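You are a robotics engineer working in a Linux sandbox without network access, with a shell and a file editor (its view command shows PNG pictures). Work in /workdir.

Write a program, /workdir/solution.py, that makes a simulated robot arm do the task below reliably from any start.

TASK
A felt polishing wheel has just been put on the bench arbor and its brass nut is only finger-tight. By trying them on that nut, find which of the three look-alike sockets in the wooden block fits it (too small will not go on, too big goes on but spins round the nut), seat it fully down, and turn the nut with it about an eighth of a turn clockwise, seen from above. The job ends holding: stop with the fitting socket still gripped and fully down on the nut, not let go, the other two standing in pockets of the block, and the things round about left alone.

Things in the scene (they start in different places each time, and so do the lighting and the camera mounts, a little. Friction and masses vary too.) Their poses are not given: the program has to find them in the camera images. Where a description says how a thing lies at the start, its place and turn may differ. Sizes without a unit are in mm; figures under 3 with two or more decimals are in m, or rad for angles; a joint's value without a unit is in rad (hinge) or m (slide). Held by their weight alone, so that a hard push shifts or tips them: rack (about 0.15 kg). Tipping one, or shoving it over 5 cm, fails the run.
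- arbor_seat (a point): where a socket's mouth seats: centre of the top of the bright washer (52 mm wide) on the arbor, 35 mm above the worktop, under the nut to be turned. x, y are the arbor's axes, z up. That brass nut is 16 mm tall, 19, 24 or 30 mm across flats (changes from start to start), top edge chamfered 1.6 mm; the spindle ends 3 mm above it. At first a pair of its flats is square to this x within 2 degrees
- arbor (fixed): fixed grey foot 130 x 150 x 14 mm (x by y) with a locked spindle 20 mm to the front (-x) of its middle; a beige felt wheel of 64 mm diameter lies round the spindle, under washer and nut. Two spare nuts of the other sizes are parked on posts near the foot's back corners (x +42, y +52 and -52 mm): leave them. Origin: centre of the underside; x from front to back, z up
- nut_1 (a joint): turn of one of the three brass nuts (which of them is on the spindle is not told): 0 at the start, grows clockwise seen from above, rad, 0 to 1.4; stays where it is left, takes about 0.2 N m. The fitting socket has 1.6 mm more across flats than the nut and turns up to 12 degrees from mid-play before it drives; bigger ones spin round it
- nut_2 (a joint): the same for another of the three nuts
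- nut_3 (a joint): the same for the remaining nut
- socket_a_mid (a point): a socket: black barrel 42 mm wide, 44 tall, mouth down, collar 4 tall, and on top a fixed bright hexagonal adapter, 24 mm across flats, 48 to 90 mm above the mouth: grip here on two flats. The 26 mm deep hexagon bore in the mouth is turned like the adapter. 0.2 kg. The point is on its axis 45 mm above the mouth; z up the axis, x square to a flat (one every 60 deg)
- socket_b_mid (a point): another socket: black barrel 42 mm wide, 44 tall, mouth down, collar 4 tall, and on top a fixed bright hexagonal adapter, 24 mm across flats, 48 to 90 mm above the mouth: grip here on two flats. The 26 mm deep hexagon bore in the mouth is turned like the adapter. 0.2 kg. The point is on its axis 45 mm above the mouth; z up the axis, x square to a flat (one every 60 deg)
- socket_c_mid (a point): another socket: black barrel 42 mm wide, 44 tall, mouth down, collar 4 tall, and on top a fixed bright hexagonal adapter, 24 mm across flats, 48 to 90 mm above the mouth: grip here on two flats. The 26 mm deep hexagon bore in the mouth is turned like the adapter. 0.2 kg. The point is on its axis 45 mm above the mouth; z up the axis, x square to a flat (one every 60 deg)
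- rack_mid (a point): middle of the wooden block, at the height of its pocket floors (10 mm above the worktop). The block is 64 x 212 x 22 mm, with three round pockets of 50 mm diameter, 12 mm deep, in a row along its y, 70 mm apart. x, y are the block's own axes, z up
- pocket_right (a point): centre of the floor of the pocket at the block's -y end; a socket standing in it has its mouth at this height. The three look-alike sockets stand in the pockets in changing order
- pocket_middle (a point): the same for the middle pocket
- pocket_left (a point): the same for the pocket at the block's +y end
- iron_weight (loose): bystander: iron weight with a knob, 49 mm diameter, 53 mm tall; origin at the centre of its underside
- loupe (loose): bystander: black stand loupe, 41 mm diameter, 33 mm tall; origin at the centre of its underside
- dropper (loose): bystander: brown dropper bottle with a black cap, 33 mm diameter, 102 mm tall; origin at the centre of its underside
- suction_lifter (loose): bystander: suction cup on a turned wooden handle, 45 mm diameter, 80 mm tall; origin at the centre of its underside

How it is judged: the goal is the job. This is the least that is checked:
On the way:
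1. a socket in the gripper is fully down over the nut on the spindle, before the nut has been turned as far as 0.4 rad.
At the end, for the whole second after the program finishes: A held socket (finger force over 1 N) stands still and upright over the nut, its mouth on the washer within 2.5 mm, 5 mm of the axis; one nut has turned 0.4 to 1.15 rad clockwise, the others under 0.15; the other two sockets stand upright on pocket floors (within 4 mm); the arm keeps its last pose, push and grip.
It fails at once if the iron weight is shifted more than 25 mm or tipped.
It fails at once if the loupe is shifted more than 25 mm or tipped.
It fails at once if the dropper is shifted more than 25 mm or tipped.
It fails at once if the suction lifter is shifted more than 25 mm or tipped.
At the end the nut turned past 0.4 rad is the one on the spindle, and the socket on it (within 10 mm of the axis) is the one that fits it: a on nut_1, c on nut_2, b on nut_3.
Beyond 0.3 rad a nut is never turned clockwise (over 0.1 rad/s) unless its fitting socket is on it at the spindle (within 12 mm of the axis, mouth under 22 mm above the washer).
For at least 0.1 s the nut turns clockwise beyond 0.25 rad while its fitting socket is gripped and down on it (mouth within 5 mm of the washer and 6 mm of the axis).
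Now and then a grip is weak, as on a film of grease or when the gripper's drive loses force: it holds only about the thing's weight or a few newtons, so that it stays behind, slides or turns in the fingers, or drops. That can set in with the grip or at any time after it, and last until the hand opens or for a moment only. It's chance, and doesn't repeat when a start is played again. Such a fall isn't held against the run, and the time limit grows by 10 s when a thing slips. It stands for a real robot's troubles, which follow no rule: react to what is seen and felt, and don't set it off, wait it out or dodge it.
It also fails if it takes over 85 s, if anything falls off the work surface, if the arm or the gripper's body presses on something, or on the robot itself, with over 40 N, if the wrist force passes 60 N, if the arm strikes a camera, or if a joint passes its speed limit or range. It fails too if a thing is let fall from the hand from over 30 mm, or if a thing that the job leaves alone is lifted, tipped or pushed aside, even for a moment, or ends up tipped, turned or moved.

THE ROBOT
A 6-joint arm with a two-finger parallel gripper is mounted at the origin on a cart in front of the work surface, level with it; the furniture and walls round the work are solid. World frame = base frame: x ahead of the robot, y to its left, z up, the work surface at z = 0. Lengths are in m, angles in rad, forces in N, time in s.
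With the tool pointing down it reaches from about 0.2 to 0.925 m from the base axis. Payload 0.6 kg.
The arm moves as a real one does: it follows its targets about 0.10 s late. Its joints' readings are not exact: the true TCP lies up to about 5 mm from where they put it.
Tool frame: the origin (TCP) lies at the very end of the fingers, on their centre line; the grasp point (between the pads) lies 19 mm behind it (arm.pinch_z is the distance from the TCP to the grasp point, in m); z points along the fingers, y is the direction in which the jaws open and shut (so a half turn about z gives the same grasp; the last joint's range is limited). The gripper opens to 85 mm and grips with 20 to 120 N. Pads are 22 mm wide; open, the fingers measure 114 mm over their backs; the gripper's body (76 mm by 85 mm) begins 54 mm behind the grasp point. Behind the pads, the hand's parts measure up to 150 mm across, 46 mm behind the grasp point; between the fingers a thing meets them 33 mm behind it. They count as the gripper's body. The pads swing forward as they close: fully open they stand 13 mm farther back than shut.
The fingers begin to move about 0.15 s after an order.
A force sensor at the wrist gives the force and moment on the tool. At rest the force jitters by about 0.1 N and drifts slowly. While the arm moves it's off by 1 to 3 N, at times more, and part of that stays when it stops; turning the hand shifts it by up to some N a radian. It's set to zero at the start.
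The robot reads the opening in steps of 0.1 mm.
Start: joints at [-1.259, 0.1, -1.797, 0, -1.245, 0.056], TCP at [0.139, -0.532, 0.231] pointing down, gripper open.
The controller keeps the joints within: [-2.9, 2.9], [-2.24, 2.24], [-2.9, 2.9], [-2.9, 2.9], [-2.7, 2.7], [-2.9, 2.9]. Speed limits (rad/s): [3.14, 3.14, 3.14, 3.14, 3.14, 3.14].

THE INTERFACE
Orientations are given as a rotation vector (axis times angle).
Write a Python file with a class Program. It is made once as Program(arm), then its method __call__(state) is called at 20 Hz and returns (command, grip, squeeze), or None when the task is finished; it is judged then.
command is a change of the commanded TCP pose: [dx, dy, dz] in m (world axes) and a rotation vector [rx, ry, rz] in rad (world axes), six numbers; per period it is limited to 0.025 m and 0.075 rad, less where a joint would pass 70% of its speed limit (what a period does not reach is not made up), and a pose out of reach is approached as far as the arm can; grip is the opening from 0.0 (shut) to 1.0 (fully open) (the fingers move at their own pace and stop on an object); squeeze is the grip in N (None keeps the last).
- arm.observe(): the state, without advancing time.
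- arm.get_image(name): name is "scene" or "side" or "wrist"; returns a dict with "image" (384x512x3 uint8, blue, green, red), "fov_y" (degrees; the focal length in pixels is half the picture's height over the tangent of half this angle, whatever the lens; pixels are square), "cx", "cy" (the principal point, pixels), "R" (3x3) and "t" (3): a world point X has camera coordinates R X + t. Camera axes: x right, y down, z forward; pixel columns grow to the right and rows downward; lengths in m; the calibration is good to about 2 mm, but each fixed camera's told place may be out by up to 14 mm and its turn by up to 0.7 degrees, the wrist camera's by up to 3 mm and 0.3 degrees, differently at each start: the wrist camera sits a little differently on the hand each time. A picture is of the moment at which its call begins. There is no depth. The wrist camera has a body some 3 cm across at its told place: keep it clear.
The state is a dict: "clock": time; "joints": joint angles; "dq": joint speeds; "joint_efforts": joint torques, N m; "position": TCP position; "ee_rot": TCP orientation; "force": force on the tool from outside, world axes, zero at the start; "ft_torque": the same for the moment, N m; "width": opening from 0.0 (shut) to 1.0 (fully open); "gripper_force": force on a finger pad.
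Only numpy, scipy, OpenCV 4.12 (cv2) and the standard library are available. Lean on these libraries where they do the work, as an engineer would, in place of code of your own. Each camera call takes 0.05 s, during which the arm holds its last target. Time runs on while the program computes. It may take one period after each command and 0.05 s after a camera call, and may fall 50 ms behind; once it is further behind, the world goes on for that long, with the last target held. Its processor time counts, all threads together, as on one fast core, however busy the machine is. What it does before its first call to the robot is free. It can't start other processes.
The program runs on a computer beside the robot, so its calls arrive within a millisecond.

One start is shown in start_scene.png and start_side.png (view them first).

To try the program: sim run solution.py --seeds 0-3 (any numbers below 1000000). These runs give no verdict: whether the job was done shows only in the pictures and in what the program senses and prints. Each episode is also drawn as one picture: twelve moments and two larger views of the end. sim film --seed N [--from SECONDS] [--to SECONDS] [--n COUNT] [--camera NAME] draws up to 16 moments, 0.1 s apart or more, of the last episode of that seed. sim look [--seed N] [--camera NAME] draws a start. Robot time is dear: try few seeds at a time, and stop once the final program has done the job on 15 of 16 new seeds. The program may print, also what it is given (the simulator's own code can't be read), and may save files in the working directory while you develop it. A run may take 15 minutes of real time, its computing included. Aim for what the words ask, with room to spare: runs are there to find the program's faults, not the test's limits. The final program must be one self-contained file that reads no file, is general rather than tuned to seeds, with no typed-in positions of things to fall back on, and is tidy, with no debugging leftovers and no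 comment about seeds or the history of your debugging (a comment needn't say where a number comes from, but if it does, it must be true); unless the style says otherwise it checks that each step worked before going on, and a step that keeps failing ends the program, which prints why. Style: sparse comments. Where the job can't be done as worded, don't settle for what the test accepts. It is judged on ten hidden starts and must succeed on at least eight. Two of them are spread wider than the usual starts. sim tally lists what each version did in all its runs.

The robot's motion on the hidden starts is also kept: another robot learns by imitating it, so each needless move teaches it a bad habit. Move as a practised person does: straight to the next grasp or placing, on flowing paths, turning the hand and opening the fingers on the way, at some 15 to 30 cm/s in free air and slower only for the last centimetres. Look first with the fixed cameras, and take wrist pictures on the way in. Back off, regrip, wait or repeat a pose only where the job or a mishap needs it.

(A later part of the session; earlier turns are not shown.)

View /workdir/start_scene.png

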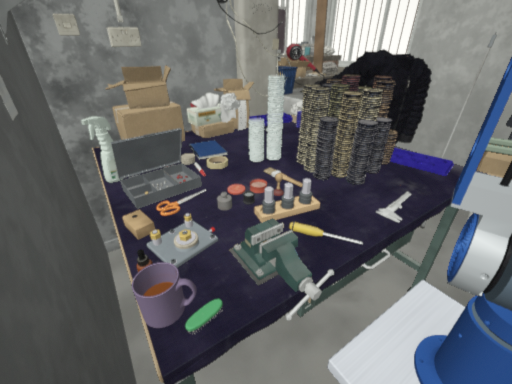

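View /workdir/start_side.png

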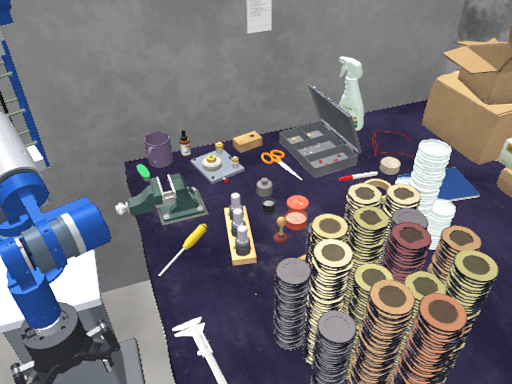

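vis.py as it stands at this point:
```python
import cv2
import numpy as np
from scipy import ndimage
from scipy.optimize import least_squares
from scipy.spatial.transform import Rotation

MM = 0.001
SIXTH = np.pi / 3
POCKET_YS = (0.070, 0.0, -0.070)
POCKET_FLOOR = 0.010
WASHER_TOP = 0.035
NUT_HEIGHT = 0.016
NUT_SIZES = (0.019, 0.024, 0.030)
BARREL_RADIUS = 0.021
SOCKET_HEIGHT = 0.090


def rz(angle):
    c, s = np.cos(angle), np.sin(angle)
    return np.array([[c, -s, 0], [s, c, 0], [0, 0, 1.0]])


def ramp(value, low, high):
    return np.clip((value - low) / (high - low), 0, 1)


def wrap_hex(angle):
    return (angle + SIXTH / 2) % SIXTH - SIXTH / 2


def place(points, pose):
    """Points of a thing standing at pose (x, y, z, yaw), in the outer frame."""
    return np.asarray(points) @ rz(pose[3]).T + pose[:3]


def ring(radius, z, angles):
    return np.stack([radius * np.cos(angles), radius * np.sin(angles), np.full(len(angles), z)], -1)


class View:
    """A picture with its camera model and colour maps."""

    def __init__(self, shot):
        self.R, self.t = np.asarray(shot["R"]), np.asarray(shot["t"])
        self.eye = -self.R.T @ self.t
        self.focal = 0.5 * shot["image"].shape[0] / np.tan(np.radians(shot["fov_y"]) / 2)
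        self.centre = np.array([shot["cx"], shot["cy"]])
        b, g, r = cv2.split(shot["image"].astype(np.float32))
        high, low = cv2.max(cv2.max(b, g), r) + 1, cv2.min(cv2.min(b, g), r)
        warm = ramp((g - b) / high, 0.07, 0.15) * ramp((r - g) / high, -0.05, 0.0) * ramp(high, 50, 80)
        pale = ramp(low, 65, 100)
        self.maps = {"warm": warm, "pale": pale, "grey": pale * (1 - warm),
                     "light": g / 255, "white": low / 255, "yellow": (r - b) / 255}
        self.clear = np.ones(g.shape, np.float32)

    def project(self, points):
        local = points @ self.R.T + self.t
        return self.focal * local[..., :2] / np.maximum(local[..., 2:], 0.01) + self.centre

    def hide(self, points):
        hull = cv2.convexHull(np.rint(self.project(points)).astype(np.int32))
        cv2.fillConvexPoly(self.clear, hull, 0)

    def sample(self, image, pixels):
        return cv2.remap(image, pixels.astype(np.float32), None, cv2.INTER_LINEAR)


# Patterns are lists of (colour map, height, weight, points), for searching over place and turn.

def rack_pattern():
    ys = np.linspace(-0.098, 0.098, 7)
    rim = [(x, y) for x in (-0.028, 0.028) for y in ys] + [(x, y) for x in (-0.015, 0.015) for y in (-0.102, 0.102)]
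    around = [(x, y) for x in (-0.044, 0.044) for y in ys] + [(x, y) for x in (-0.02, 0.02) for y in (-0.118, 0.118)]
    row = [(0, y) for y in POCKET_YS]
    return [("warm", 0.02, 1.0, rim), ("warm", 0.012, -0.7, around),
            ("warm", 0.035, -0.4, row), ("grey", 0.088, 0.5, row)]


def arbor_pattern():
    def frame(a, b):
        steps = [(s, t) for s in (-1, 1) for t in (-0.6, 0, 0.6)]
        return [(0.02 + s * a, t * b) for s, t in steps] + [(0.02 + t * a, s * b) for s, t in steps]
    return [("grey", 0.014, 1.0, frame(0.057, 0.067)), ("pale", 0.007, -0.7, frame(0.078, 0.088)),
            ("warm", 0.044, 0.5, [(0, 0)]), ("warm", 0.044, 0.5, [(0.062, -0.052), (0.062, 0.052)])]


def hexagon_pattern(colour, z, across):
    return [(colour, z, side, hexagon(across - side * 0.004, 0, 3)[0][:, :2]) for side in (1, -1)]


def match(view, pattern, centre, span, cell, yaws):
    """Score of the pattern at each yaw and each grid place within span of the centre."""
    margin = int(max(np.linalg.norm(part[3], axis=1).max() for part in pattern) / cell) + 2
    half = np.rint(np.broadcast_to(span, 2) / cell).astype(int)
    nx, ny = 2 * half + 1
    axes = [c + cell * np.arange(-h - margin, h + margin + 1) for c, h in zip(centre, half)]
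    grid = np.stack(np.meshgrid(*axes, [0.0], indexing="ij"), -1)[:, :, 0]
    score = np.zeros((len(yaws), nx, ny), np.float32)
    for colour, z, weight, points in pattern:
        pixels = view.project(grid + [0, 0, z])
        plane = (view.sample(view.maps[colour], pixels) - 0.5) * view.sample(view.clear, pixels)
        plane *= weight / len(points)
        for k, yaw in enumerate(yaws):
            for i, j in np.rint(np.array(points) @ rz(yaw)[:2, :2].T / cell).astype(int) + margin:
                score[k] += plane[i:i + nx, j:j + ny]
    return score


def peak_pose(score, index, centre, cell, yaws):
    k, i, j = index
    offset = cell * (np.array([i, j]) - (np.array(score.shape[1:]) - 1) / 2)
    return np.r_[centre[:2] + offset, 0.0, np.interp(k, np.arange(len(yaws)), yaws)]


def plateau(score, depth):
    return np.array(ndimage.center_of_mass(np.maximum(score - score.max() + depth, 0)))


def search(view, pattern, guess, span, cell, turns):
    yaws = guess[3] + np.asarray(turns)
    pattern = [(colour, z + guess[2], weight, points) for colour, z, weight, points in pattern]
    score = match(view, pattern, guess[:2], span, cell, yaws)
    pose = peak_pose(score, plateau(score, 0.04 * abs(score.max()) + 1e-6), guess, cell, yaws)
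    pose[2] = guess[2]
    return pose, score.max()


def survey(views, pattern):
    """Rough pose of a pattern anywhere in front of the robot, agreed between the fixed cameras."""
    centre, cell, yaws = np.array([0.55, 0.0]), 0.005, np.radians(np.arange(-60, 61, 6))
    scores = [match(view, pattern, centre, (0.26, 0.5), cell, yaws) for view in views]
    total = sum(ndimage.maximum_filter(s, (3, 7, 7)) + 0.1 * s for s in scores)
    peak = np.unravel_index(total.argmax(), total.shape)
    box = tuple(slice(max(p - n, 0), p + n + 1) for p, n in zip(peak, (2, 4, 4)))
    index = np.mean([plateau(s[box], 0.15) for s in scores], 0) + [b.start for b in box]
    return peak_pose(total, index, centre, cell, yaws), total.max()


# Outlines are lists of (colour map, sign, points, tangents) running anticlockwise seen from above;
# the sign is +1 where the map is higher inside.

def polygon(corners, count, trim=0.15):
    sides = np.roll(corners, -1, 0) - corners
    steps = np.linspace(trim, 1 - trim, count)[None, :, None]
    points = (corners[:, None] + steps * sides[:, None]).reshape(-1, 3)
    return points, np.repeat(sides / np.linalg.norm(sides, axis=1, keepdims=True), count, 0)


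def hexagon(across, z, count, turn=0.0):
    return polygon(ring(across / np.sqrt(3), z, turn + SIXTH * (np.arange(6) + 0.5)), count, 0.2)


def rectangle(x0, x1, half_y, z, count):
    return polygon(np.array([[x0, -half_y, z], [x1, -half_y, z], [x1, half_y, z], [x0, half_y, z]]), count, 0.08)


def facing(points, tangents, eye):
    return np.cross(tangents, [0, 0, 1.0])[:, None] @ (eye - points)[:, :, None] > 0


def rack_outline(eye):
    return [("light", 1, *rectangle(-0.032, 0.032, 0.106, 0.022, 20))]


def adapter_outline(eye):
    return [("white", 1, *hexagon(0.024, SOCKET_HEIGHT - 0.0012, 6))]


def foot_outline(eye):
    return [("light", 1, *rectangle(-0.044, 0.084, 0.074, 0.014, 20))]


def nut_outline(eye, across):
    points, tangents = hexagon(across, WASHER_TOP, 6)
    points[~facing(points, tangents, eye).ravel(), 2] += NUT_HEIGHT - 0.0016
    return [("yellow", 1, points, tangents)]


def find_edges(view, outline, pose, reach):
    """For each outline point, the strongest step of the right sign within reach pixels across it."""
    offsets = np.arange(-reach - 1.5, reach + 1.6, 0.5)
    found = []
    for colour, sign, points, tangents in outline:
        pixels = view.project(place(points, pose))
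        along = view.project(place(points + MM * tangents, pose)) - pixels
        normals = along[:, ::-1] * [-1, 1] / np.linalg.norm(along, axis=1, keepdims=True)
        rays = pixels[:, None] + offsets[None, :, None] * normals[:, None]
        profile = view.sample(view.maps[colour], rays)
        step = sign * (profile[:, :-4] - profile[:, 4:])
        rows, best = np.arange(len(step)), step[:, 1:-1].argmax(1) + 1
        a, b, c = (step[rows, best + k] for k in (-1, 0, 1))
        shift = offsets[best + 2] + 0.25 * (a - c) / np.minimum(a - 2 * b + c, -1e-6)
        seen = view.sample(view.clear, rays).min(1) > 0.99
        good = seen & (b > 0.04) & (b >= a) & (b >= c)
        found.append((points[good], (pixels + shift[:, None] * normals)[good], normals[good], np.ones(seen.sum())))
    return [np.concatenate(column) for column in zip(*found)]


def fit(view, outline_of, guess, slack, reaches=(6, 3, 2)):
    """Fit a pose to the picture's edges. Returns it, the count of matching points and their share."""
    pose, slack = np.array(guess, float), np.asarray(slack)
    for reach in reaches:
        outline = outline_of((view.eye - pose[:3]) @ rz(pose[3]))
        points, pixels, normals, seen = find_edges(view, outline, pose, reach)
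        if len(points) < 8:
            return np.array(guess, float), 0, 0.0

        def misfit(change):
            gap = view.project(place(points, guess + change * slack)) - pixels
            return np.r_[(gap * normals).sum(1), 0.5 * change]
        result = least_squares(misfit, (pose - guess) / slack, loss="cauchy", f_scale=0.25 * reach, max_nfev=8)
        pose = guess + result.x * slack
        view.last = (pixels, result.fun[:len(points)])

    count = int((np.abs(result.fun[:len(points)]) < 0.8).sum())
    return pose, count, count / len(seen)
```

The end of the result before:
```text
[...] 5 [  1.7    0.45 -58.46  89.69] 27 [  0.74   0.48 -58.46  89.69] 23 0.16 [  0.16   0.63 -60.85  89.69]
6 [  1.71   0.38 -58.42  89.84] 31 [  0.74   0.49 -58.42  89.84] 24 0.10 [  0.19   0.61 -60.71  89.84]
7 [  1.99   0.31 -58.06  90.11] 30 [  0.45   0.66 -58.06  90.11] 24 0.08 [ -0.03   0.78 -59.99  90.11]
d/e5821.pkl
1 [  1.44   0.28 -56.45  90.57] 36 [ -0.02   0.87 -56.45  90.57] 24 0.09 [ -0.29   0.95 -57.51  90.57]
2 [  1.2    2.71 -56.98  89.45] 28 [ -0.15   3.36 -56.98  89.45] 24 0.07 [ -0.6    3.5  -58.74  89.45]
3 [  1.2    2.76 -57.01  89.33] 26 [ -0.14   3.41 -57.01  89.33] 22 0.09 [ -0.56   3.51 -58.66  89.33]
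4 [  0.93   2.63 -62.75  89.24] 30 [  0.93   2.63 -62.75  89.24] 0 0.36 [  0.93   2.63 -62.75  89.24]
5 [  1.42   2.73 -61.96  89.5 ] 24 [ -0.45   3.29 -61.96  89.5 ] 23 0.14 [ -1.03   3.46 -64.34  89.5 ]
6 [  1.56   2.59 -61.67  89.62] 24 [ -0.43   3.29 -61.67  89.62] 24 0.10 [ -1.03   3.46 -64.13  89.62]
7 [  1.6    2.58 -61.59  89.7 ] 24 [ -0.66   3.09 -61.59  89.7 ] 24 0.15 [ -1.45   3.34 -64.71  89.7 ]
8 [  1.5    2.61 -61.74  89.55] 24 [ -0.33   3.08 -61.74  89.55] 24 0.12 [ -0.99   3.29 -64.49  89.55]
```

```bash
cd /workdir; cat > solution.py <<'E'
"""Try the three sockets on the arbor nut and give it an eighth of a turn with the one that fits.

Poses are (x, y, z, yaw). The fixed cameras give rough places, the wrist camera refines them on the
way in and measures the socket in the fingers, and depth and wrist torque tell whether it fits.
"""
import cv2
import numpy as np
from scipy import ndimage
from scipy.optimize import least_squares
from scipy.spatial.transform import Rotation

MM = 0.001
DT = 0.05
SIXTH = np.pi / 3
FLIP = np.diag([1.0, -1.0, -1.0])

POCKET_YS = (0.070, 0.0, -0.070)
POCKET_FLOOR = 0.010
WASHER_TOP = 0.035
NUT_HEIGHT = 0.016
NUT_SIZES = (0.019, 0.024, 0.030)
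NUT_CLEARANCE = 0.0016
NUT_TURN = np.pi / 4
BARREL_RADIUS = 0.021
SOCKET_HEIGHT = 0.090
ADAPTER_FLATS = 0.024

STROKE = 0.085
OPENING = 0.55
SQUEEZE = 80.0
GRIP_HEIGHT = 0.056         # fingertips above the socket's mouth
CRUISE = 0.125              # clears the standing sockets
HEADING = np.radians(80)    # the wrist camera leads on the way from the block to the arbor
SENSOR_LEVER = 0.28         # wrist sensor to the socket's mouth
DRIVE_TORQUE = 0.09
BLOOM = 0.25                # pixels by which bright things look too large


class Failure(Exception):
    """The job cannot go on."""


class Slip(Exception):
    """The socket is no longer safely in the fingers."""


def rz(angle):
    c, s = np.cos(angle), np.sin(angle)
    return np.array([[c, -s, 0], [s, c, 0], [0, 0, 1.0]])


def ramp(value, low, high):
    return np.clip((value - low) / (high - low), 0, 1)


def wrap_hex(angle):
    return (angle + SIXTH / 2) % SIXTH - SIXTH / 2


def jaw_yaw(hexagon_yaw, near):
    """The hand yaw closest to near that lays the pads parallel to two flats."""
    return near + wrap_hex(hexagon_yaw - np.pi / 2 - near)


def place(points, pose):
    return np.asarray(points) @ rz(pose[3]).T + pose[:3]


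def ring(radius, z, angles):
    return np.stack([radius * np.cos(angles), radius * np.sin(angles), np.full(len(angles), z)], -1)


def box(xs, ys, zs):
    return np.array([[x, y, z] for x in xs for y in ys for z in zs])


def polygon(corners, count, trim):
    """Points along the sides, and the sides' directions."""
    sides = np.roll(corners, -1, 0) - corners
    steps = np.linspace(trim, 1 - trim, count)[None, :, None]
    points = (corners[:, None] + steps * sides[:, None]).reshape(-1, 3)
    return points, np.repeat(sides / np.linalg.norm(sides, axis=1, keepdims=True), count, 0)


def hexagon(across, z, count):
    return polygon(ring(across / np.sqrt(3), z, SIXTH * (np.arange(6) + 0.5)), count, 0.2)


def rectangle(x0, x1, half_y, z):
    return polygon(box((x0, x1), (-half_y, half_y), (z,))[[0, 2, 3, 1]], 20, 0.08)


class View:
    """A picture with its camera model, its colour maps and a mask of what the hand leaves clear."""

    def __init__(self, shot, shift=0.0):
        self.R = np.asarray(shot["R"])
        self.eye = shift - self.R.T @ shot["t"]
        self.focal = 0.5 * shot["image"].shape[0] / np.tan(np.radians(shot["fov_y"]) / 2)
        self.centre = np.array([shot["cx"], shot["cy"]])
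        b, g, r = cv2.split(shot["image"].astype(np.float32))
        high, low = cv2.max(cv2.max(b, g), r) + 1, cv2.min(cv2.min(b, g), r)
        warm = ramp((g - b) / high, 0.07, 0.15) * ramp((r - g) / high, -0.05, 0.0) * ramp(high, 50, 80)
        pale = ramp(low, 65, 100)
        self.maps = {"warm": warm, "pale": pale, "grey": pale * (1 - warm), "light": g / 255,
                     "dark": 1 - g / 255, "white": low / 255, "yellow": (r - b) / 255}
        self.clear = np.ones(g.shape, np.float32)

    def project(self, points):
        local = (points - self.eye) @ self.R.T
        return self.focal * local[..., :2] / np.maximum(local[..., 2:], 0.01) + self.centre

    def hide(self, points):
        cv2.fillConvexPoly(self.clear, cv2.convexHull(np.rint(self.project(points)).astype(np.int32)), 0)


def sample(image, pixels):
    return cv2.remap(image, pixels.astype(np.float32), None, cv2.INTER_LINEAR)


# A pattern is a list of (colour map, height, weight, points); it is searched for over place and yaw.

def rack_pattern():
    ys = np.linspace(-0.098, 0.098, 7)
    rim = [(x, y) for x in (-0.028, 0.028) for y in ys] + [(x, y) for x in (-0.015, 0.015) for y in (-0.102, 0.102)]
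    around = [(x, y) for x in (-0.044, 0.044) for y in ys] + [(x, y) for x in (-0.02, 0.02) for y in (-0.118, 0.118)]
    row = [(0, y) for y in POCKET_YS]
    return [("warm", 0.02, 1.0, rim), ("warm", 0.012, -0.7, around),
            ("warm", 0.035, -0.4, row), ("grey", 0.088, 0.5, row)]


def arbor_pattern():
    """The origin is under the spindle."""
    def frame(a, b):
        steps = [(s, t) for s in (-1, 1) for t in (-0.6, 0, 0.6)]
        return [(0.02 + s * a, t * b) for s, t in steps] + [(0.02 + t * a, s * b) for s, t in steps]
    return [("grey", 0.014, 1.0, frame(0.057, 0.067)), ("pale", 0.007, -0.7, frame(0.075, 0.085)),
            ("warm", 0.044, 0.5, [(0, 0)]), ("warm", 0.044, 0.5, [(0.062, -0.052), (0.062, 0.052)])]


def adapter_pattern():
    return [("white", SOCKET_HEIGHT, side, hexagon(ADAPTER_FLATS - side * 0.004, 0, 3)[0][:, :2]) for side in (1, -1)]


def match(view, pattern, centre, span, cell, yaws):
    """The pattern's score at each yaw and each grid place within span of the centre."""
    margin = int(max(np.linalg.norm(part[3], axis=1).max() for part in pattern) / cell) + 2
    half = np.rint(np.broadcast_to(span, 2) / cell).astype(int)
    nx, ny = 2 * half + 1
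    axes = [c + cell * np.arange(-h - margin, h + margin + 1) for c, h in zip(centre, half)]
    grid = np.stack(np.meshgrid(*axes, centre[2:3], indexing="ij"), -1)[:, :, 0]
    score = np.zeros((len(yaws), nx, ny), np.float32)
    for colour, z, weight, points in pattern:
        pixels = view.project(grid + [0, 0, z])
        plane = (sample(view.maps[colour], pixels) - 0.5) * sample(view.clear, pixels) * (weight / len(points))
        for k, yaw in enumerate(yaws):
            for i, j in np.rint(np.array(points) @ rz(yaw)[:2, :2].T / cell).astype(int) + margin:
                score[k] += plane[i:i + nx, j:j + ny]
    return score


def plateau(score, depth):
    return np.array(ndimage.center_of_mass(np.maximum(score - score.max() + depth, 0)))


def grid_pose(score, index, centre, cell, yaws):
    offset = cell * (np.array(index[1:]) - (np.array(score.shape[1:]) - 1) / 2)
    return np.r_[centre[:2] + offset, centre[2], np.interp(index[0], np.arange(len(yaws)), yaws)]


def search(view, pattern, guess, span, cell, turns):
    yaws = guess[3] + np.radians(turns)
    score = match(view, pattern, guess, span, cell, yaws)
    return grid_pose(score, plateau(score, 0.04 * abs(score.max()) + 1e-6), guess, cell, yaws), score.max()


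def survey(views, pattern):
    """Rough pose of a pattern anywhere in front of the robot, agreed between the fixed cameras."""
    centre, cell, yaws = np.array([0.55, 0.0, 0.0]), 0.005, np.radians(np.arange(-54, 55, 6))
    scores = [match(view, pattern, centre, (0.25, 0.48), cell, yaws) for view in views]
    total = sum(ndimage.maximum_filter(s, (3, 7, 7)) + 0.1 * s for s in scores)
    peak = np.unravel_index(total.argmax(), total.shape)
    window = tuple(slice(max(p - n, 0), p + n + 1) for p, n in zip(peak, (2, 4, 4)))
    index = np.mean([plateau(s[window], 0.15) for s in scores], 0) + [w.start for w in window]
    return grid_pose(total, index, centre, cell, yaws), total.max()


# An outline is (colour map that is higher inside, least step, points, anticlockwise directions).
# It may depend on where the camera stands in the thing's frame.

def rack_outline(eye):
    return "light", 0.08, *rectangle(-0.032, 0.032, 0.106, 0.022)


def foot_outline(eye):
    return "light", 0.08, *rectangle(-0.044, 0.084, 0.074, 0.014)


def adapter_outline(eye):
    return "white", 0.04, *hexagon(ADAPTER_FLATS, SOCKET_HEIGHT - 0.0012, 6)


def mouth_outline(eye):
    angles = np.arctan2(eye[1], eye[0]) + np.linspace(-1.2, 1.2, 24)
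    return "dark", 0.15, ring(BARREL_RADIUS, 0, angles), ring(1, 0, angles + np.pi / 2)


def nut_outline(across):
    def outline(eye):
        points, directions = hexagon(across, WASHER_TOP, 6)
        far = (np.cross(directions, [0, 0, 1.0]) * (eye - points)).sum(1) < 0
        points[far, 2] += NUT_HEIGHT - 0.0016
        return "yellow", 0.04, points, directions
    return outline


def find_edges(view, outline, pose, reach):
    """The strongest step within reach pixels across the outline, at each of its points that has one."""
    colour, least, points, directions = outline((view.eye - pose[:3]) @ rz(pose[3]))
    pixels = view.project(place(points, pose))
    along = view.project(place(points + MM * directions, pose)) - pixels
    normals = along[:, ::-1] * [-1, 1] / np.linalg.norm(along, axis=1, keepdims=True)
    offsets = np.arange(-reach - 1.5, reach + 1.6, 0.5)
    rays = pixels[:, None] + offsets[:, None] * normals[:, None]
    profile = sample(view.maps[colour], rays)
    step = profile[:, :-4] - profile[:, 4:]
    best = step[:, 1:-1].argmax(1) + 1
    a, b, c = (step[np.arange(len(step)), best + k] for k in (-1, 0, 1))
    shift = offsets[best + 2] + 0.25 * (a - c) / np.minimum(a - 2 * b + c, -1e-6)
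    shift += BLOOM if colour == "dark" else -BLOOM
    good = (sample(view.clear, rays).min(1) > 0.99) & (b > least) & (b >= a) & (b >= c)
    return points[good], (pixels + shift[:, None] * normals)[good], normals[good]


def fit(view, outline, guess, slack, reaches):
    """Fit a pose to the picture's edges; also returns how many outline points lie on one."""
    pose, slack = guess, np.asarray(slack)
    for reach in reaches:
        points, pixels, normals = find_edges(view, outline, pose, reach)
        if len(points) < 8:
            return guess, 0

        def misfit(change):
            gap = view.project(place(points, guess + change * slack)) - pixels
            return np.r_[(gap * normals).sum(1), 0.5 * change]
        result = least_squares(misfit, (pose - guess) / slack, loss="cauchy", f_scale=0.25 * reach, max_nfev=8)
        pose = guess + result.x * slack
    return pose, int((np.abs(result.fun[:len(points)]) < 0.8).sum())


def best_fit(fits):
    return max(fits, key=lambda found: found[1])


def find_block(view, pattern, outline, guess, rough):
    """The pose of the rack or the arbor's foot, or None."""
    if rough:
        guess, _ = search(view, pattern, guess, 0.034, 0.002, np.arange(-10, 11, 2))
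    pose, count = fit(view, outline, guess, (0.006, 0.006, 0.003, 0.05), (8, 4, 2))
    return pose if count >= (32 if rough else 22) and abs(pose[2]) < 0.014 else None


def find_adapter(view, guess, span):
    """The pose of a standing socket of unknown yaw, or None."""
    start, _ = search(view, adapter_pattern(), guess, span, MM, np.arange(-30, 30, 10))
    fits = []
    for turn in np.radians([0, -20, 20]):
        fits.append(fit(view, adapter_outline, start + [0, 0, 0, turn], (0.005, 0.005, 0.005, 0.3), (4, 3, 2)))
        if fits[-1][1] >= 32:
            break
    pose, count = best_fit(fits)
    return pose if count >= 24 else None


def follow_adapter(view, guess):
    """The pose of a socket in or just below the fingers, or None."""
    slack = (0.005, 0.005, 0.01, 0.2)
    pose, count = fit(view, adapter_outline, guess, slack, (5, 3, 2))
    if count < 26:
        start, _ = best_fit(search(view, adapter_pattern(), guess + [0, 0, slide, 0], 0.005, MM, (-12, 0, 12))
                            for slide in np.arange(-0.036, 0.025, 0.004))
        pose, count = best_fit([(pose, count), fit(view, adapter_outline, start, slack, (5, 3, 2))])
    return pose if count >= 18 else None


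class Track:
    """A coordinate that follows a cubic from its present value and rate to a goal."""

    def __init__(self, value, speed, acceleration):
        self.speed, self.acceleration = speed, acceleration
        self.set(value)

    def set(self, value):
        self.value = self.goal = value
        self.rate = self.end_rate = 0.0 * value
        self.left = 0.0

    def duration(self, change):
        size = np.linalg.norm(change)
        return max(1.5 * size / self.speed, np.sqrt(6 * size / self.acceleration))

    def aim(self, goal, duration=None, end_rate=0.0):
        self.left = self.duration(goal - self.value) if duration is None else duration
        self.goal, self.end_rate = goal, end_rate

    def correct(self, goal):
        if np.linalg.norm(goal - self.goal) > 1e-5:
            self.left = max(self.left, self.duration(goal - self.goal), np.linalg.norm(goal - self.value) / self.speed * 1.3)
            self.goal = goal

    def brake(self):
        duration = np.linalg.norm(self.rate) / self.acceleration
        self.aim(self.value + self.rate * duration / 2, duration)

    def step(self):
        if self.left <= DT:
            self.value, self.rate, self.left = self.goal, self.end_rate + 0.0 * self.goal, 0.0
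            return
        mean = (self.goal - self.value) / self.left
        b = (3 * mean - 2 * self.rate - self.end_rate) / self.left
        c = (self.rate + self.end_rate - 2 * mean) / self.left ** 2
        self.value = self.value + DT * (self.rate + DT * (b + DT * c))
        self.rate = self.rate + DT * (2 * b + 3 * DT * c)
        self.left -= DT


class Program:
    def __init__(self, arm):
        self.arm = arm
        self.script = self.job()
        self.scout = None           # picture-taking that runs alongside a move
        self.grip = OPENING
        self.held = False
        self.grip_width = 0.0
        self.tip = np.zeros(3)      # the steered point in the hand's frame: the TCP or the held socket's mouth
        self.twist = 0.0            # of the held socket against the pads
        self.camera_shift = None    # the wrist camera's true offset along the jaws
        self.rack = self.arbor = None
        self.rack_seen = False
        self.sockets = [None] * len(POCKET_YS)
        self.nut_size = self.nut_yaw = None
        self.turn_end = None        # hand yaw at which a turn that has begun is complete

    def __call__(self, state):
        self.read(state)
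        try:
            return next(self.script, None)
        except Failure as failure:
            print("Stopped:", failure)
            return None

    # Sensing

    def read(self, state):
        self.state = state
        self.hand = Rotation.from_rotvec(state["ee_rot"]).as_matrix() @ FLIP
        self.hand_yaw = np.arctan2(self.hand[1, 0], self.hand[0, 0])
        self.width = state["width"] * STROKE

    def where(self):
        return self.state["position"] + self.hand @ self.tip

    def distance(self, pose):
        return np.linalg.norm(self.where()[:2] - pose[:2])

    def grip_weak(self):
        return self.state["gripper_force"] < 0.5 * SQUEEZE or self.width > self.grip_width + 1.2 * MM

    def pocket(self, index):
        return np.r_[place([0, POCKET_YS[index], POCKET_FLOOR], self.rack), 0.0]

    def look(self):
        """A wrist picture with the hand masked out. A held socket is measured from it first."""
        self.read(self.arm.observe())
        view = View(self.arm.get_image("wrist"), self.hand[:, 1] * (self.camera_shift or 0.0))
        if self.held:
            self.measure_held(view)
            around = np.arange(12) * SIXTH / 2
            view.hide(self.where() + np.vstack([ring(BARREL_RADIUS + 2 * MM, z, around) for z in (0, 0.08)]))
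        for side in (1, -1):
            inner = side * (self.width / 2 - MM)
            finger = box((-0.013, 0.013), (inner, inner + side * 0.017), (0, 0.05))
            linkage = box((-0.02, 0.02), (inner, side * 0.075), (0.035, 0.08))
            for part in (finger, linkage):
                view.hide(self.state["position"] + part @ self.hand.T)
        return view

    def measure_held(self, view):
        top = follow_adapter(view, np.r_[self.where(), self.hand_yaw + np.pi / 2 + self.twist])
        if top is None:
            raise Slip
        self.twist = wrap_hex(top[3] - np.pi / 2 - self.hand_yaw)
        mouth, count = fit(view, mouth_outline, top, (0.01, 0.01, 1e-5, 1e-3), (14, 4, 2))
        if count >= 18:
            axis = (top[:3] - mouth[:3] + [0, 0, SOCKET_HEIGHT]) @ self.hand
            lean = np.arctan2(axis[0], axis[2])
            self.pitch.correct(-lean if abs(lean) > np.radians(1.5) else 0.0)
        else:
            mouth = top
        tip = (mouth[:3] - self.state["position"]) @ self.hand
        if self.camera_shift is None:
            # The pads centre the socket, so any sideways offset seen is the camera's own.
            self.camera_shift, tip[1] = -tip[1], 0.0
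            for pose in [self.rack] + [s for s in self.sockets if s is not None]:
                pose[:3] += self.hand[:, 1] * self.camera_shift
        self.steer_by(tip)

    # Motion

    def commanded_turn(self):
        return Rotation.from_euler("ZY", [self.yaw.value, self.pitch.value])

    def steer_by(self, tip):
        shift = self.commanded_turn().apply(tip - self.tip)
        self.tip = tip
        for track, change in ((self.xy, shift[:2]), (self.z, shift[2])):
            track.value = track.value + change
            if track.left == 0:
                track.goal = track.value

    def tick(self):
        """One control period."""
        if self.held and self.width < ADAPTER_FLATS - 5 * MM:
            raise Slip
        if self.scout:
            next(self.scout, None)
        for track in (self.xy, self.z, self.yaw, self.pitch):
            track.step()
        turn = self.commanded_turn()
        move = np.r_[self.xy.value, self.z.value] - turn.apply(self.tip) - self.sent_place
        spin = (turn * self.sent_turn.inv()).as_rotvec()
        move /= max(1, np.linalg.norm(move) / 0.02)
        spin /= max(1, np.linalg.norm(spin) / 0.074)
        self.sent_place, self.sent_turn = self.sent_place + move, Rotation.from_rotvec(spin) * self.sent_turn
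        yield np.r_[move, spin], self.grip, SQUEEZE

    def pause(self, seconds):
        for _ in range(round(seconds / DT)):
            yield from self.tick()

    def settle(self):
        while any(track.left for track in (self.xy, self.z, self.yaw, self.pitch)):
            yield from self.tick()

    def travel(self, target, scout, known, leave, entry, cruise=CRUISE, end_rate=0.0):
        """Arc over to target(): sideways only above leave, and arriving over it before sinking past entry."""
        self.scout = scout
        if np.linalg.norm(target()[:2] - self.xy.value) > 0.012 and self.z.value < cruise:
            self.z.aim(cruise)
            while self.z.value < leave:
                yield from self.tick()
        goal = target()
        duration = max(self.xy.duration(goal[:2] - self.xy.value), self.yaw.duration(goal[3] - self.yaw.value))
        self.xy.aim(goal[:2], duration)
        self.yaw.aim(goal[3], duration)
        if self.z.value > cruise:
            self.z.aim(cruise, max(duration, self.z.duration(cruise - self.z.value)))
        sinking, rest_force = False, 0.0
        while not sinking or self.z.left:
            goal = target()
            self.xy.correct(goal[:2])
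            self.yaw.correct(goal[3])
            drop = self.z.value - goal[2]
            if sinking:
                self.z.correct(goal[2])
                if self.state["force"][2] - rest_force > 12:
                    self.z.set(self.where()[2])
                    break
            elif known():
                share = np.clip((self.z.value - entry) / max(drop, MM), 0, 1)
                duration = self.z.duration(drop)
                if max(self.xy.left, self.yaw.left) <= duration * (0.5 - np.sin(np.arcsin(1 - 2 * share) / 3)) + 1e-6:
                    self.z.aim(goal[2], duration, end_rate)
                    sinking, rest_force = True, self.state["force"][2]
            yield from self.tick()
        self.scout = None

    def give_way(self, rest):
        """Yield sideways to the load on the socket's mouth."""
        moment = self.state["ft_torque"] - rest["ft_torque"]
        load = np.array([-moment[1], moment[0]]) / SENSOR_LEVER
        size = np.linalg.norm(load)
        if size > 1:
            self.xy.correct(self.xy.goal + load / size * min(size - 1, 6) * MM * DT)

    def press(self, lowest, rest, lead=3.5 * MM, wiggle=0.0):
        """Sink until stopped. The arm is springy, so the command's lead over the hand bounds the push."""
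        heights, yaw = [], self.yaw.goal
        while len(heights) < 100:
            heights.append(self.where()[2])
            pushing = self.state["force"][2] - rest["force"][2] > 1.5 * lead / MM
            stalled = len(heights) > 3 and heights[-4] - heights[-1] < 0.5 * MM
            if stalled and (pushing or self.z.value <= lowest) and (not wiggle or len(heights) > 30):
                break
            if wiggle and len(heights) <= 30:
                self.yaw.set(yaw + wiggle * np.sin(2 * np.pi * len(heights) / 15))
            self.z.set(max(self.z.value - 1.5 * MM, heights[-1] - lead, lowest))
            self.give_way(rest)
            yield from self.tick()
        self.z.set(self.where()[2] - 1.2 * MM)

    def release(self):
        self.held, self.twist, self.grip = False, 0.0, OPENING
        self.steer_by(np.zeros(3))
        for _ in range(30):
            if self.width > ADAPTER_FLATS + 4 * MM:
                self.pitch.aim(0.0)
                return
            yield from self.tick()
        raise Failure("the fingers do not open")

    # Looking on the way

    def watch(self, pose, within):
        """Wait until the hand is near pose(); a held socket is measured again after a dip in the grip."""
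        dipped = False
        while self.distance(pose()) > within:
            weak = self.held and self.grip_weak()
            if dipped and not weak:
                self.look()
            dipped = weak
            yield

    def see_rack(self, view):
        pose = find_block(view, rack_pattern(), rack_outline, self.rack, not self.rack_seen)
        if pose is not None:
            self.rack, self.rack_seen = pose, True

    def scout_socket(self, index):
        yield from self.watch(lambda: self.pocket(index), 0.10)
        for _ in range(12):
            if self.sockets[index] is not None:
                break
            view = self.look()
            self.see_rack(view)
            for k in sorted(range(len(POCKET_YS)), key=lambda k: k != index):
                if self.rack_seen and self.sockets[k] is None:
                    self.sockets[k] = find_adapter(view, self.pocket(k), 0.007)
                yield
        else:
            raise Failure("no socket is seen in its pocket")
        yield from self.watch(lambda: self.sockets[index], 0.010)
        pose, count = fit(self.look(), adapter_outline, self.sockets[index], (0.005, 0.005, 0.005, 0.2), (9, 4, 2))
        if count >= 22:
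            self.sockets[index] = pose

    def scout_nut(self):
        yield from self.watch(lambda: self.arbor, 0.08)
        for _ in range(12):
            view = self.look()
            yield
            pose = find_block(view, arbor_pattern(), foot_outline, self.arbor, self.nut_size is None)
            if pose is not None:
                self.arbor = pose
                start = np.r_[pose[:3], pose[3] if self.nut_yaw is None else self.nut_yaw]
                nut, count, size = best_fit((*fit(view, nut_outline(size), start, (0.002, 0.002, 1e-4, 0.3), (3, 2)), size)
                                            for size in NUT_SIZES)
                if count >= 22:
                    self.nut_size, self.nut_yaw = size, nut[3]
            if self.nut_size is not None:
                break
            yield
        else:
            raise Failure("the nut on the arbor is not seen")
        while self.where()[2] > 0.10 or self.distance(self.arbor) > 0.012:
            yield
        self.see_arbor(self.look())

    def see_arbor(self, view):
        pose = find_block(view, arbor_pattern(), foot_outline, self.arbor, False)
        if pose is not None:
            self.arbor = pose

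    def scout_pocket(self, index):
        yield from self.watch(lambda: self.pocket(index), 0.025)
        self.see_rack(self.look())

    def checking_lift(self, scout):
        """Make sure that the socket comes along with the hand, then go on with the scout."""
        start, tip = self.state["position"][2], self.tip
        while self.state["position"][2] < start + 0.008 and self.z.rate >= 0:
            yield
        self.look()
        if tip[2] - self.tip[2] > 3 * MM or self.grip_weak():
            self.lifted_from = start
            raise Slip
        yield from scout

    # Steps of the job

    def pick(self, index):
        near = HEADING if self.sockets[index] is None or self.z.value > 0.2 else None
        near = near or self.grasp_yaw(index)

        def target():
            if self.sockets[index] is None:
                return np.r_[self.pocket(index)[:2], CRUISE, HEADING - 0.25]
            return np.r_[self.sockets[index][:3] + [0, 0, GRIP_HEIGHT], jaw_yaw(self.sockets[index][3], near)]
        top = (self.pocket(index) if self.sockets[index] is None else self.sockets[index])[2] + SOCKET_HEIGHT
        cruise = max(top + 0.025, min(self.z.value, 0.17))
        yield from self.travel(target, self.scout_socket(index), lambda: self.sockets[index] is not None,
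                               top, top + 0.008, cruise)
        yield from self.settle()
        yield from self.close()

    def grasp_yaw(self, index):
        return HEADING if self.sockets[index] is None else jaw_yaw(self.sockets[index][3], HEADING)

    def close(self):
        self.grip = 0.0
        for _ in range(20):
            before = self.width
            yield from self.tick()
            if self.state["gripper_force"] > 0.5 * SQUEEZE and abs(self.width - before) < 0.5 * MM:
                break
        else:
            raise Slip
        if abs(self.width - ADAPTER_FLATS) > 3 * MM:
            raise Slip
        self.held, self.grip_width = True, self.width
        self.steer_by(np.array([0, 0, -GRIP_HEIGHT]))
        self.look()

    def regrip(self):
        """Take a fresh grip on a socket that stands between the fingers."""
        guess = np.r_[self.where(), self.hand_yaw + np.pi / 2 + self.twist]
        yield from self.release()
        yield from self.pause(0.2)
        pose = follow_adapter(self.look(), guess)
        if pose is None:
            raise Slip
        self.xy.aim(pose[:2])
        self.z.aim(pose[2] + GRIP_HEIGHT)
        self.yaw.aim(jaw_yaw(pose[3], self.hand_yaw))
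        yield from self.settle()
        yield from self.close()

    def grip_doubtful(self):
        return self.grip_weak() or abs(self.tip[2] + GRIP_HEIGHT) > 0.01 or abs(self.twist) > np.radians(4)

    def gap(self):
        return self.where()[2] - self.arbor[2] - WASHER_TOP

    def seat(self, insist):
        """Carry the socket to the nut and push it on. Returns whether it went fully down."""
        near = jaw_yaw(self.arbor[3] if self.nut_yaw is None else self.nut_yaw, self.yaw.value)

        def target():
            yaw = near if self.nut_yaw is None else jaw_yaw(self.nut_yaw, near) - self.twist
            return np.r_[self.arbor[:3] + [0, 0, WASHER_TOP + NUT_HEIGHT + 0.005], yaw]
        if self.distance(self.arbor) > 0.012:
            yield from self.travel(target, self.checking_lift(self.scout_nut()), lambda: self.nut_size is not None,
                                   0.06, 0.085, end_rate=-0.02)
        rest = self.state
        for wiggle in (0.0, np.radians(9)):
            yield from self.press(self.arbor[2] + WASHER_TOP - 0.014, rest, wiggle=wiggle)
            self.see_arbor(self.look())
            if self.grip_doubtful():
                yield from self.regrip()
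                yield from self.press(self.arbor[2] + WASHER_TOP - 0.008, rest)
            if self.gap() < 4 * MM:
                self.rest = rest
                return True
            if self.gap() > NUT_HEIGHT - 3 * MM and self.nut_size > NUT_SIZES[0] and not insist:
                break
        return False

    def drive(self):
        """Turn the seated socket clockwise. Returns whether it takes the nut along."""
        play = SIXTH / 2 - np.arccos((self.nut_size + NUT_CLEARANCE) / self.nut_size * np.sqrt(3) / 2)
        square = jaw_yaw(self.nut_yaw, self.hand_yaw)
        if self.turn_end is None:
            turned = -wrap_hex(self.nut_yaw - self.first_nut_yaw)
            self.turn_end = square - play - (NUT_TURN - turned)
        for _ in range(4):
            start, torques = self.hand_yaw, []
            self.yaw.aim(self.turn_end, max(0.6, 1.9 * (start - self.turn_end)))
            while (self.yaw.left or self.hand_yaw > self.turn_end + 0.02) and not self.grip_weak():
                if start - self.hand_yaw > play + 0.06:
                    torques.append(self.state["ft_torque"][2] - self.rest["ft_torque"][2])
                if len(torques) >= 4 and np.median(torques[-8:]) < DRIVE_TORQUE:
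                    break
                if self.yaw.left == 0 and len(torques) > 80:
                    raise Failure("the nut will not turn")
                self.give_way(self.rest)
                yield from self.tick()
            finished = self.hand_yaw <= self.turn_end + 0.02
            self.yaw.brake()
            self.see_arbor(self.look())
            if not self.grip_doubtful():
                if finished:
                    return True
                self.turn_end = None
                return False
            yield from self.settle()
            yield from self.regrip()
            yield from self.press(self.arbor[2] + WASHER_TOP - 0.008, self.rest)
        raise Failure("the grip keeps giving way during the turn")

    def put_back(self, index, following):
        yaw = self.grasp_yaw(following)

        def target():
            return np.r_[self.pocket(index)[:3] + [0, 0, 0.003], yaw]
        leave = max(self.z.value + 0.02, 0.07)
        scout = self.checking_lift(self.scout_pocket(index))
        for _ in range(3):
            yield from self.travel(target, scout, lambda: True, leave, 0.07, end_rate=-0.02)
            yield from self.press(target()[2] - 0.016, self.state, 2.5 * MM)
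            self.see_rack(self.look())
            if self.where()[2] - self.pocket(index)[2] < 5 * MM and self.distance(self.pocket(index)) < 6 * MM:
                self.sockets[index] = np.r_[self.where(), self.hand_yaw + np.pi / 2 + self.twist]
                yield from self.release()
                return
            self.z.aim(self.z.value + 0.015)
            yield from self.settle()
            scout = self.scout_pocket(index)
        raise Failure("the socket will not go back into its pocket")

    def recover(self, index):
        raise Failure("slip")
        yield

    def try_socket(self, index, following, insist):
        """Returns True with the nut turned, or False with the socket back in its pocket."""
        fits = None
        for _ in range(5):
            try:
                if not self.held:
                    yield from self.pick(index)
                if fits is None:
                    fits = (yield from self.seat(insist)) and (yield from self.drive())
                if not fits:
                    yield from self.put_back(index, following)
                return fits
            except Slip:
                yield from self.recover(index)
        raise Failure("the socket keeps slipping from the fingers")

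    def job(self):
        place_now = np.array(self.state["position"])
        self.xy, self.z = Track(place_now[:2], 0.32, 1.2), Track(place_now[2], 0.25, 1.0)
        self.yaw, self.pitch = Track(self.hand_yaw, 1.4, 6.0), Track(0.0, 0.6, 3.0)
        self.sent_place, self.sent_turn = place_now, Rotation.from_matrix(self.hand)
        views = [View(self.arm.get_image(name)) for name in ("scene", "side")]
        self.rack, rack_score = survey(views, rack_pattern())
        self.arbor, arbor_score = survey(views, arbor_pattern())
        if min(rack_score, arbor_score) < 1.3:
            raise Failure("the fixed cameras do not show the block and the arbor")
        self.first_nut_yaw = self.arbor[3]
        order = sorted(range(len(POCKET_YS)), key=lambda k: np.linalg.norm(self.pocket(k)[:2] - self.arbor[:2]))
        queue = order + order
        for count, index in enumerate(queue):
            if (yield from self.try_socket(index, queue[(count + 1) % len(queue)], count >= len(order) - 1)):
                print("The nut is turned; holding the socket on it.")
                return
        raise Failure("none of the sockets drives the nut")
E
sed -i 's/turned = -wrap_hex(self.nut_yaw - self.first_nut_yaw)/turned = -wrap_hex(self.nut_yaw - self.arbor[3])/; /self.first_nut_yaw = /d' solution.py
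cat > devtail.py <<'E'

import pickle, time as _t
np.set_printoptions(precision=1,suppress=True,linewidth=200)
U=np.array([1e3,1e3,1e3,57.3])
_P=Program
class _Arm:
    def __init__(s,a,o): s.a=a; s.o=o
    def observe(s): return s.a.observe()
    def get_image(s,n):
        c=s.a.get_image(n); c['st']=s.o.state; c['name']=n; c['held']=s.o.held; s.o.pics.append(c); return c
class Program(_P):
    def __init__(s,arm):
        super().__init__(_Arm(arm,s)); s.log=[]; s.pics=[]; s.tag=None
    def __call__(s,st):
        try: r=super().__call__(st)
        except Exception:
            import traceback; print(traceback.format_exc()); r=None
        if s.tag is None: s.tag='%d_%d'%(s.rack[0]*1e4,s.arbor[1]*1e4); print('tag',s.tag)
        st['cmd']=np.r_[s.sent_place,s.yaw.value]; st['tip']=s.tip; st['held']=s.held; s.log.append(st)
        if s.held and s.grip_weak() and not getattr(s,'wk',0): s.p('WEAK',st['gripper_force'],s.width*1e3)
        s.wk=s.held and s.grip_weak()
        if r is None: pickle.dump((s.log,s.pics),open('/workdir/d/r%s.pkl'%s.tag,'wb'))
        return r
    def p(s,*a): print('%.2f'%s.state['clock'],*a)
    def measure_held(s,v):
        old=s.tip; super().measure_held(v)
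        if np.linalg.norm(old-s.tip)>.0015 or s.pitch.goal: s.p(' held',s.tip*1e3,'twist %.1f pitch %.1f'%(s.twist*57.3,s.pitch.goal*57.3))
    def close(s):
        yield from super().close(); s.p('closed',s.where()*1e3,s.tip*1e3,'yaw %.0f w %.1f'%(s.hand_yaw*57.3,s.width*1e3),[k is not None for k in s.sockets],'cam %.1f'%(s.camera_shift*1e3))
    def seat(s,i):
        r=yield from super().seat(i); s.p('seat',r,'gap %.1f'%(s.gap()*1e3),'off',(s.where()-s.arbor[:3])[:2]*1e3,s.nut_size,s.arbor*U,'nutyaw %.1f'%(s.nut_yaw*57.3)); return r
    def drive(s):
        n=len(s.log);y=s.hand_yaw; r=yield from super().drive()
        s.p('drive',r,'%.2f'%(y-s.hand_yaw),'gap %.1f'%(s.gap()*1e3),[int(100*(l['ft_torque'][2]-s.rest['ft_torque'][2])) for l in s.log[n::3]]); return r
    def release(s):
        s.p('release',s.where()*1e3,min([(s.where()-s.pocket(k)[:3])*1e3 for k in range(3)],key=np.linalg.norm)); yield from super().release()
    def regrip(s):
        s.p('REGRIP'); yield from super().regrip()
    def recover(s,*a):
        s.p('RECOVER',s.where()*1e3,s.width*1e3); yield from super().recover(*a)
E
cat > go.sh <<'E'
cat solution.py devtail.py $2 > dev.py; sim run dev.py --seeds $1 | grep -v "printed:\|drawn" | sed 's/peaks (.*limit)://'
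E
sh go.sh 0-3
```

```text
seed 0: ran (67.35 s)
   {'wrist_N': 17.05, 'joint_speed': 0.37}
    tag 4869_1273
    3.70  held [ -0.7   0.  -57.4] twist 0.3 pitch 0.0
    3.70 closed [ 516.7 -175.1    7.7] [ -0.7   0.  -57.4] yaw 87 w 22.6 [True, True, True] cam -0.8
    7.40 seat True gap 0.0 off [ 1.1 -0.1] 0.019 [585.3 132.   -2.3 -16.8] nutyaw -13.9
    8.30 drive False 0.35 gap -0.3 [0, 1, 1, 1, 1, 2]
    11.45 release [ 515.9 -175.2    7.7] [ 0.3 -0.3 -2.1]
    13.60 closed [ 499.2 -241.2    7.9] [ -0.5  -0.  -55.8] yaw 55 w 22.6 [True, True, True] cam -0.8
    17.55 seat True gap 0.2 off [ 0. -1.] 0.019 [585.3 132.   -2.4 -16.8] nutyaw -12.1
    18.45 drive False 0.35 gap -0.4 [0, 0, 1, 1, 2, 2]
    21.95 release [ 499.7 -243.     7.1] [ 0.  -0.4 -2.3]
    24.00 closed [ 482.4 -310.1    7.4] [ -0.5  -0.  -56. ] yaw 84 w 22.6 [True, True, True] cam -0.8
    28.30 seat True gap 0.2 off [1.1 0.1] 0.019 [585.4 132.1  -2.4 -16.8] nutyaw -12.1
    29.20 drive False 0.34 gap -0.1 [0, 2, 1, 2, 1, 1]
    31.60  held [ -2.    0.3 -61.8] twist 0.1 pitch 0.0
    33.45  held [ -0.1  -0.7 -55.6] twist -0.6 pitch 0.0
    33.45 release [ 485.9 -308.8    7.7] [ 2.6  0.7 -2.3]
    35.75 closed [ 516.7 -175.3    8.1] [ -0.5   0.1 -56.2] yaw 53 w 22.6 [True, True, True] cam -0.8
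    39.40 seat True gap 0.1 off [1.  0.2] 0.019 [585.3 132.1  -2.3 -16.8] nutyaw -12.1
    40.30 drive False 0.35 gap -0.3 [0, 0, 0, 2, 1, 0]
    42.10  held [ -1.8   0.4 -61.5] twist 0.3 pitch 0.0
    43.80  held [ -0.7   0.2 -56.6] twist 0.5 pitch 0.0
    43.80 release [ 516.6 -174.     7.6] [ 0.6  0.7 -2.1]
    45.85 closed [ 500.4 -243.3    7.3] [ -0.4   0.  -55.8] yaw 83 w 22.6 [True, True, True] cam -0.8
    49.80 seat True gap -0.1 off [-0.  -1.2] 0.019 [585.3 132.   -2.4 -16.8] nutyaw -12.1
    50.70 drive False 0.35 gap -0.4 [-1, 1, 1, 1, 2, 2]
    52.75  held [ -2.    0.3 -61.8] twist 0.3 pitch 0.0
    54.60  held [ -1.    0.4 -55.4] twist 0.0 pitch 0.0
    54.60 release [ 500.2 -242.     7.7] [ 1.   0.7 -2.2]
    56.65 closed [ 486.3 -309.2    7.4] [ -0.4  -0.7 -56.5] yaw 53 w 22.6 [True, True, True] cam -0.8
    61.15 seat True gap -0.1 off [1.1 0.1] 0.019 [585.2 131.9  -2.3 -16.8] nutyaw -32.1
    61.95 drive False 0.35 gap -0.9 [1, 1, 1, 1, 1]
    65.80 release [ 483.4 -311.     7.4] [ 0.  -0.1 -1.9]
    Stopped: none of the sockets drives the nut
seed 1: ran (11.21 s, 0.06 s of it while the program computed)
   {'wrist_N': 16.86, 'joint_speed': 0.38}
    tag 5821_2431
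    4.41  held [ -0.8   0.  -53.8] twist -0.1 pitch 0.0
    4.41 closed [588.7 -15.8   7.2] [ -0.8   0.  -53.8] yaw 96 w 22.7 [True, True, True] cam -3.6
    7.86 seat True gap 0.5 off [ 0.4 -0.7] 0.024 [540.  249.4  -3.   15.4] nutyaw 20.1
    9.86 drive True 1.00 gap 0.4 [-2, 1, 1, 2, 5, 25, 24, 25, 26, 26, 26, 26, 25]
    The nut is turned; holding the socket on it.
seed 2: ran (8.95 s)
   {'wrist_N': 13.85, 'joint_speed': 0.23}
    tag 5533_1977
    4.40  held [  1.3   0.  -44.9] twist -1.0 pitch 0.0
    4.40 closed [557.7 -35.3   6.2] [  1.3   0.  -44.9] yaw 75 w 23.4 [True, True, True] cam -0.9
    7.15 REGRIP
    7.15 release [544.1 180.2  46.8] [-16.9 213.1  37.4]
    7.60 RECOVER [543.4 179.   90.9] 46.70023419203748
    Stopped: slip
seed 3: ran (5.3 s, 0.05 s of it while the program computed)
   {'wrist_N': 8.07, 'joint_speed': 0.38}
    tag 5721_2145
    4.00 RECOVER [ 587.2 -121.2   46.8] 35.46510538641686
    Stopped: slip
4 run
```

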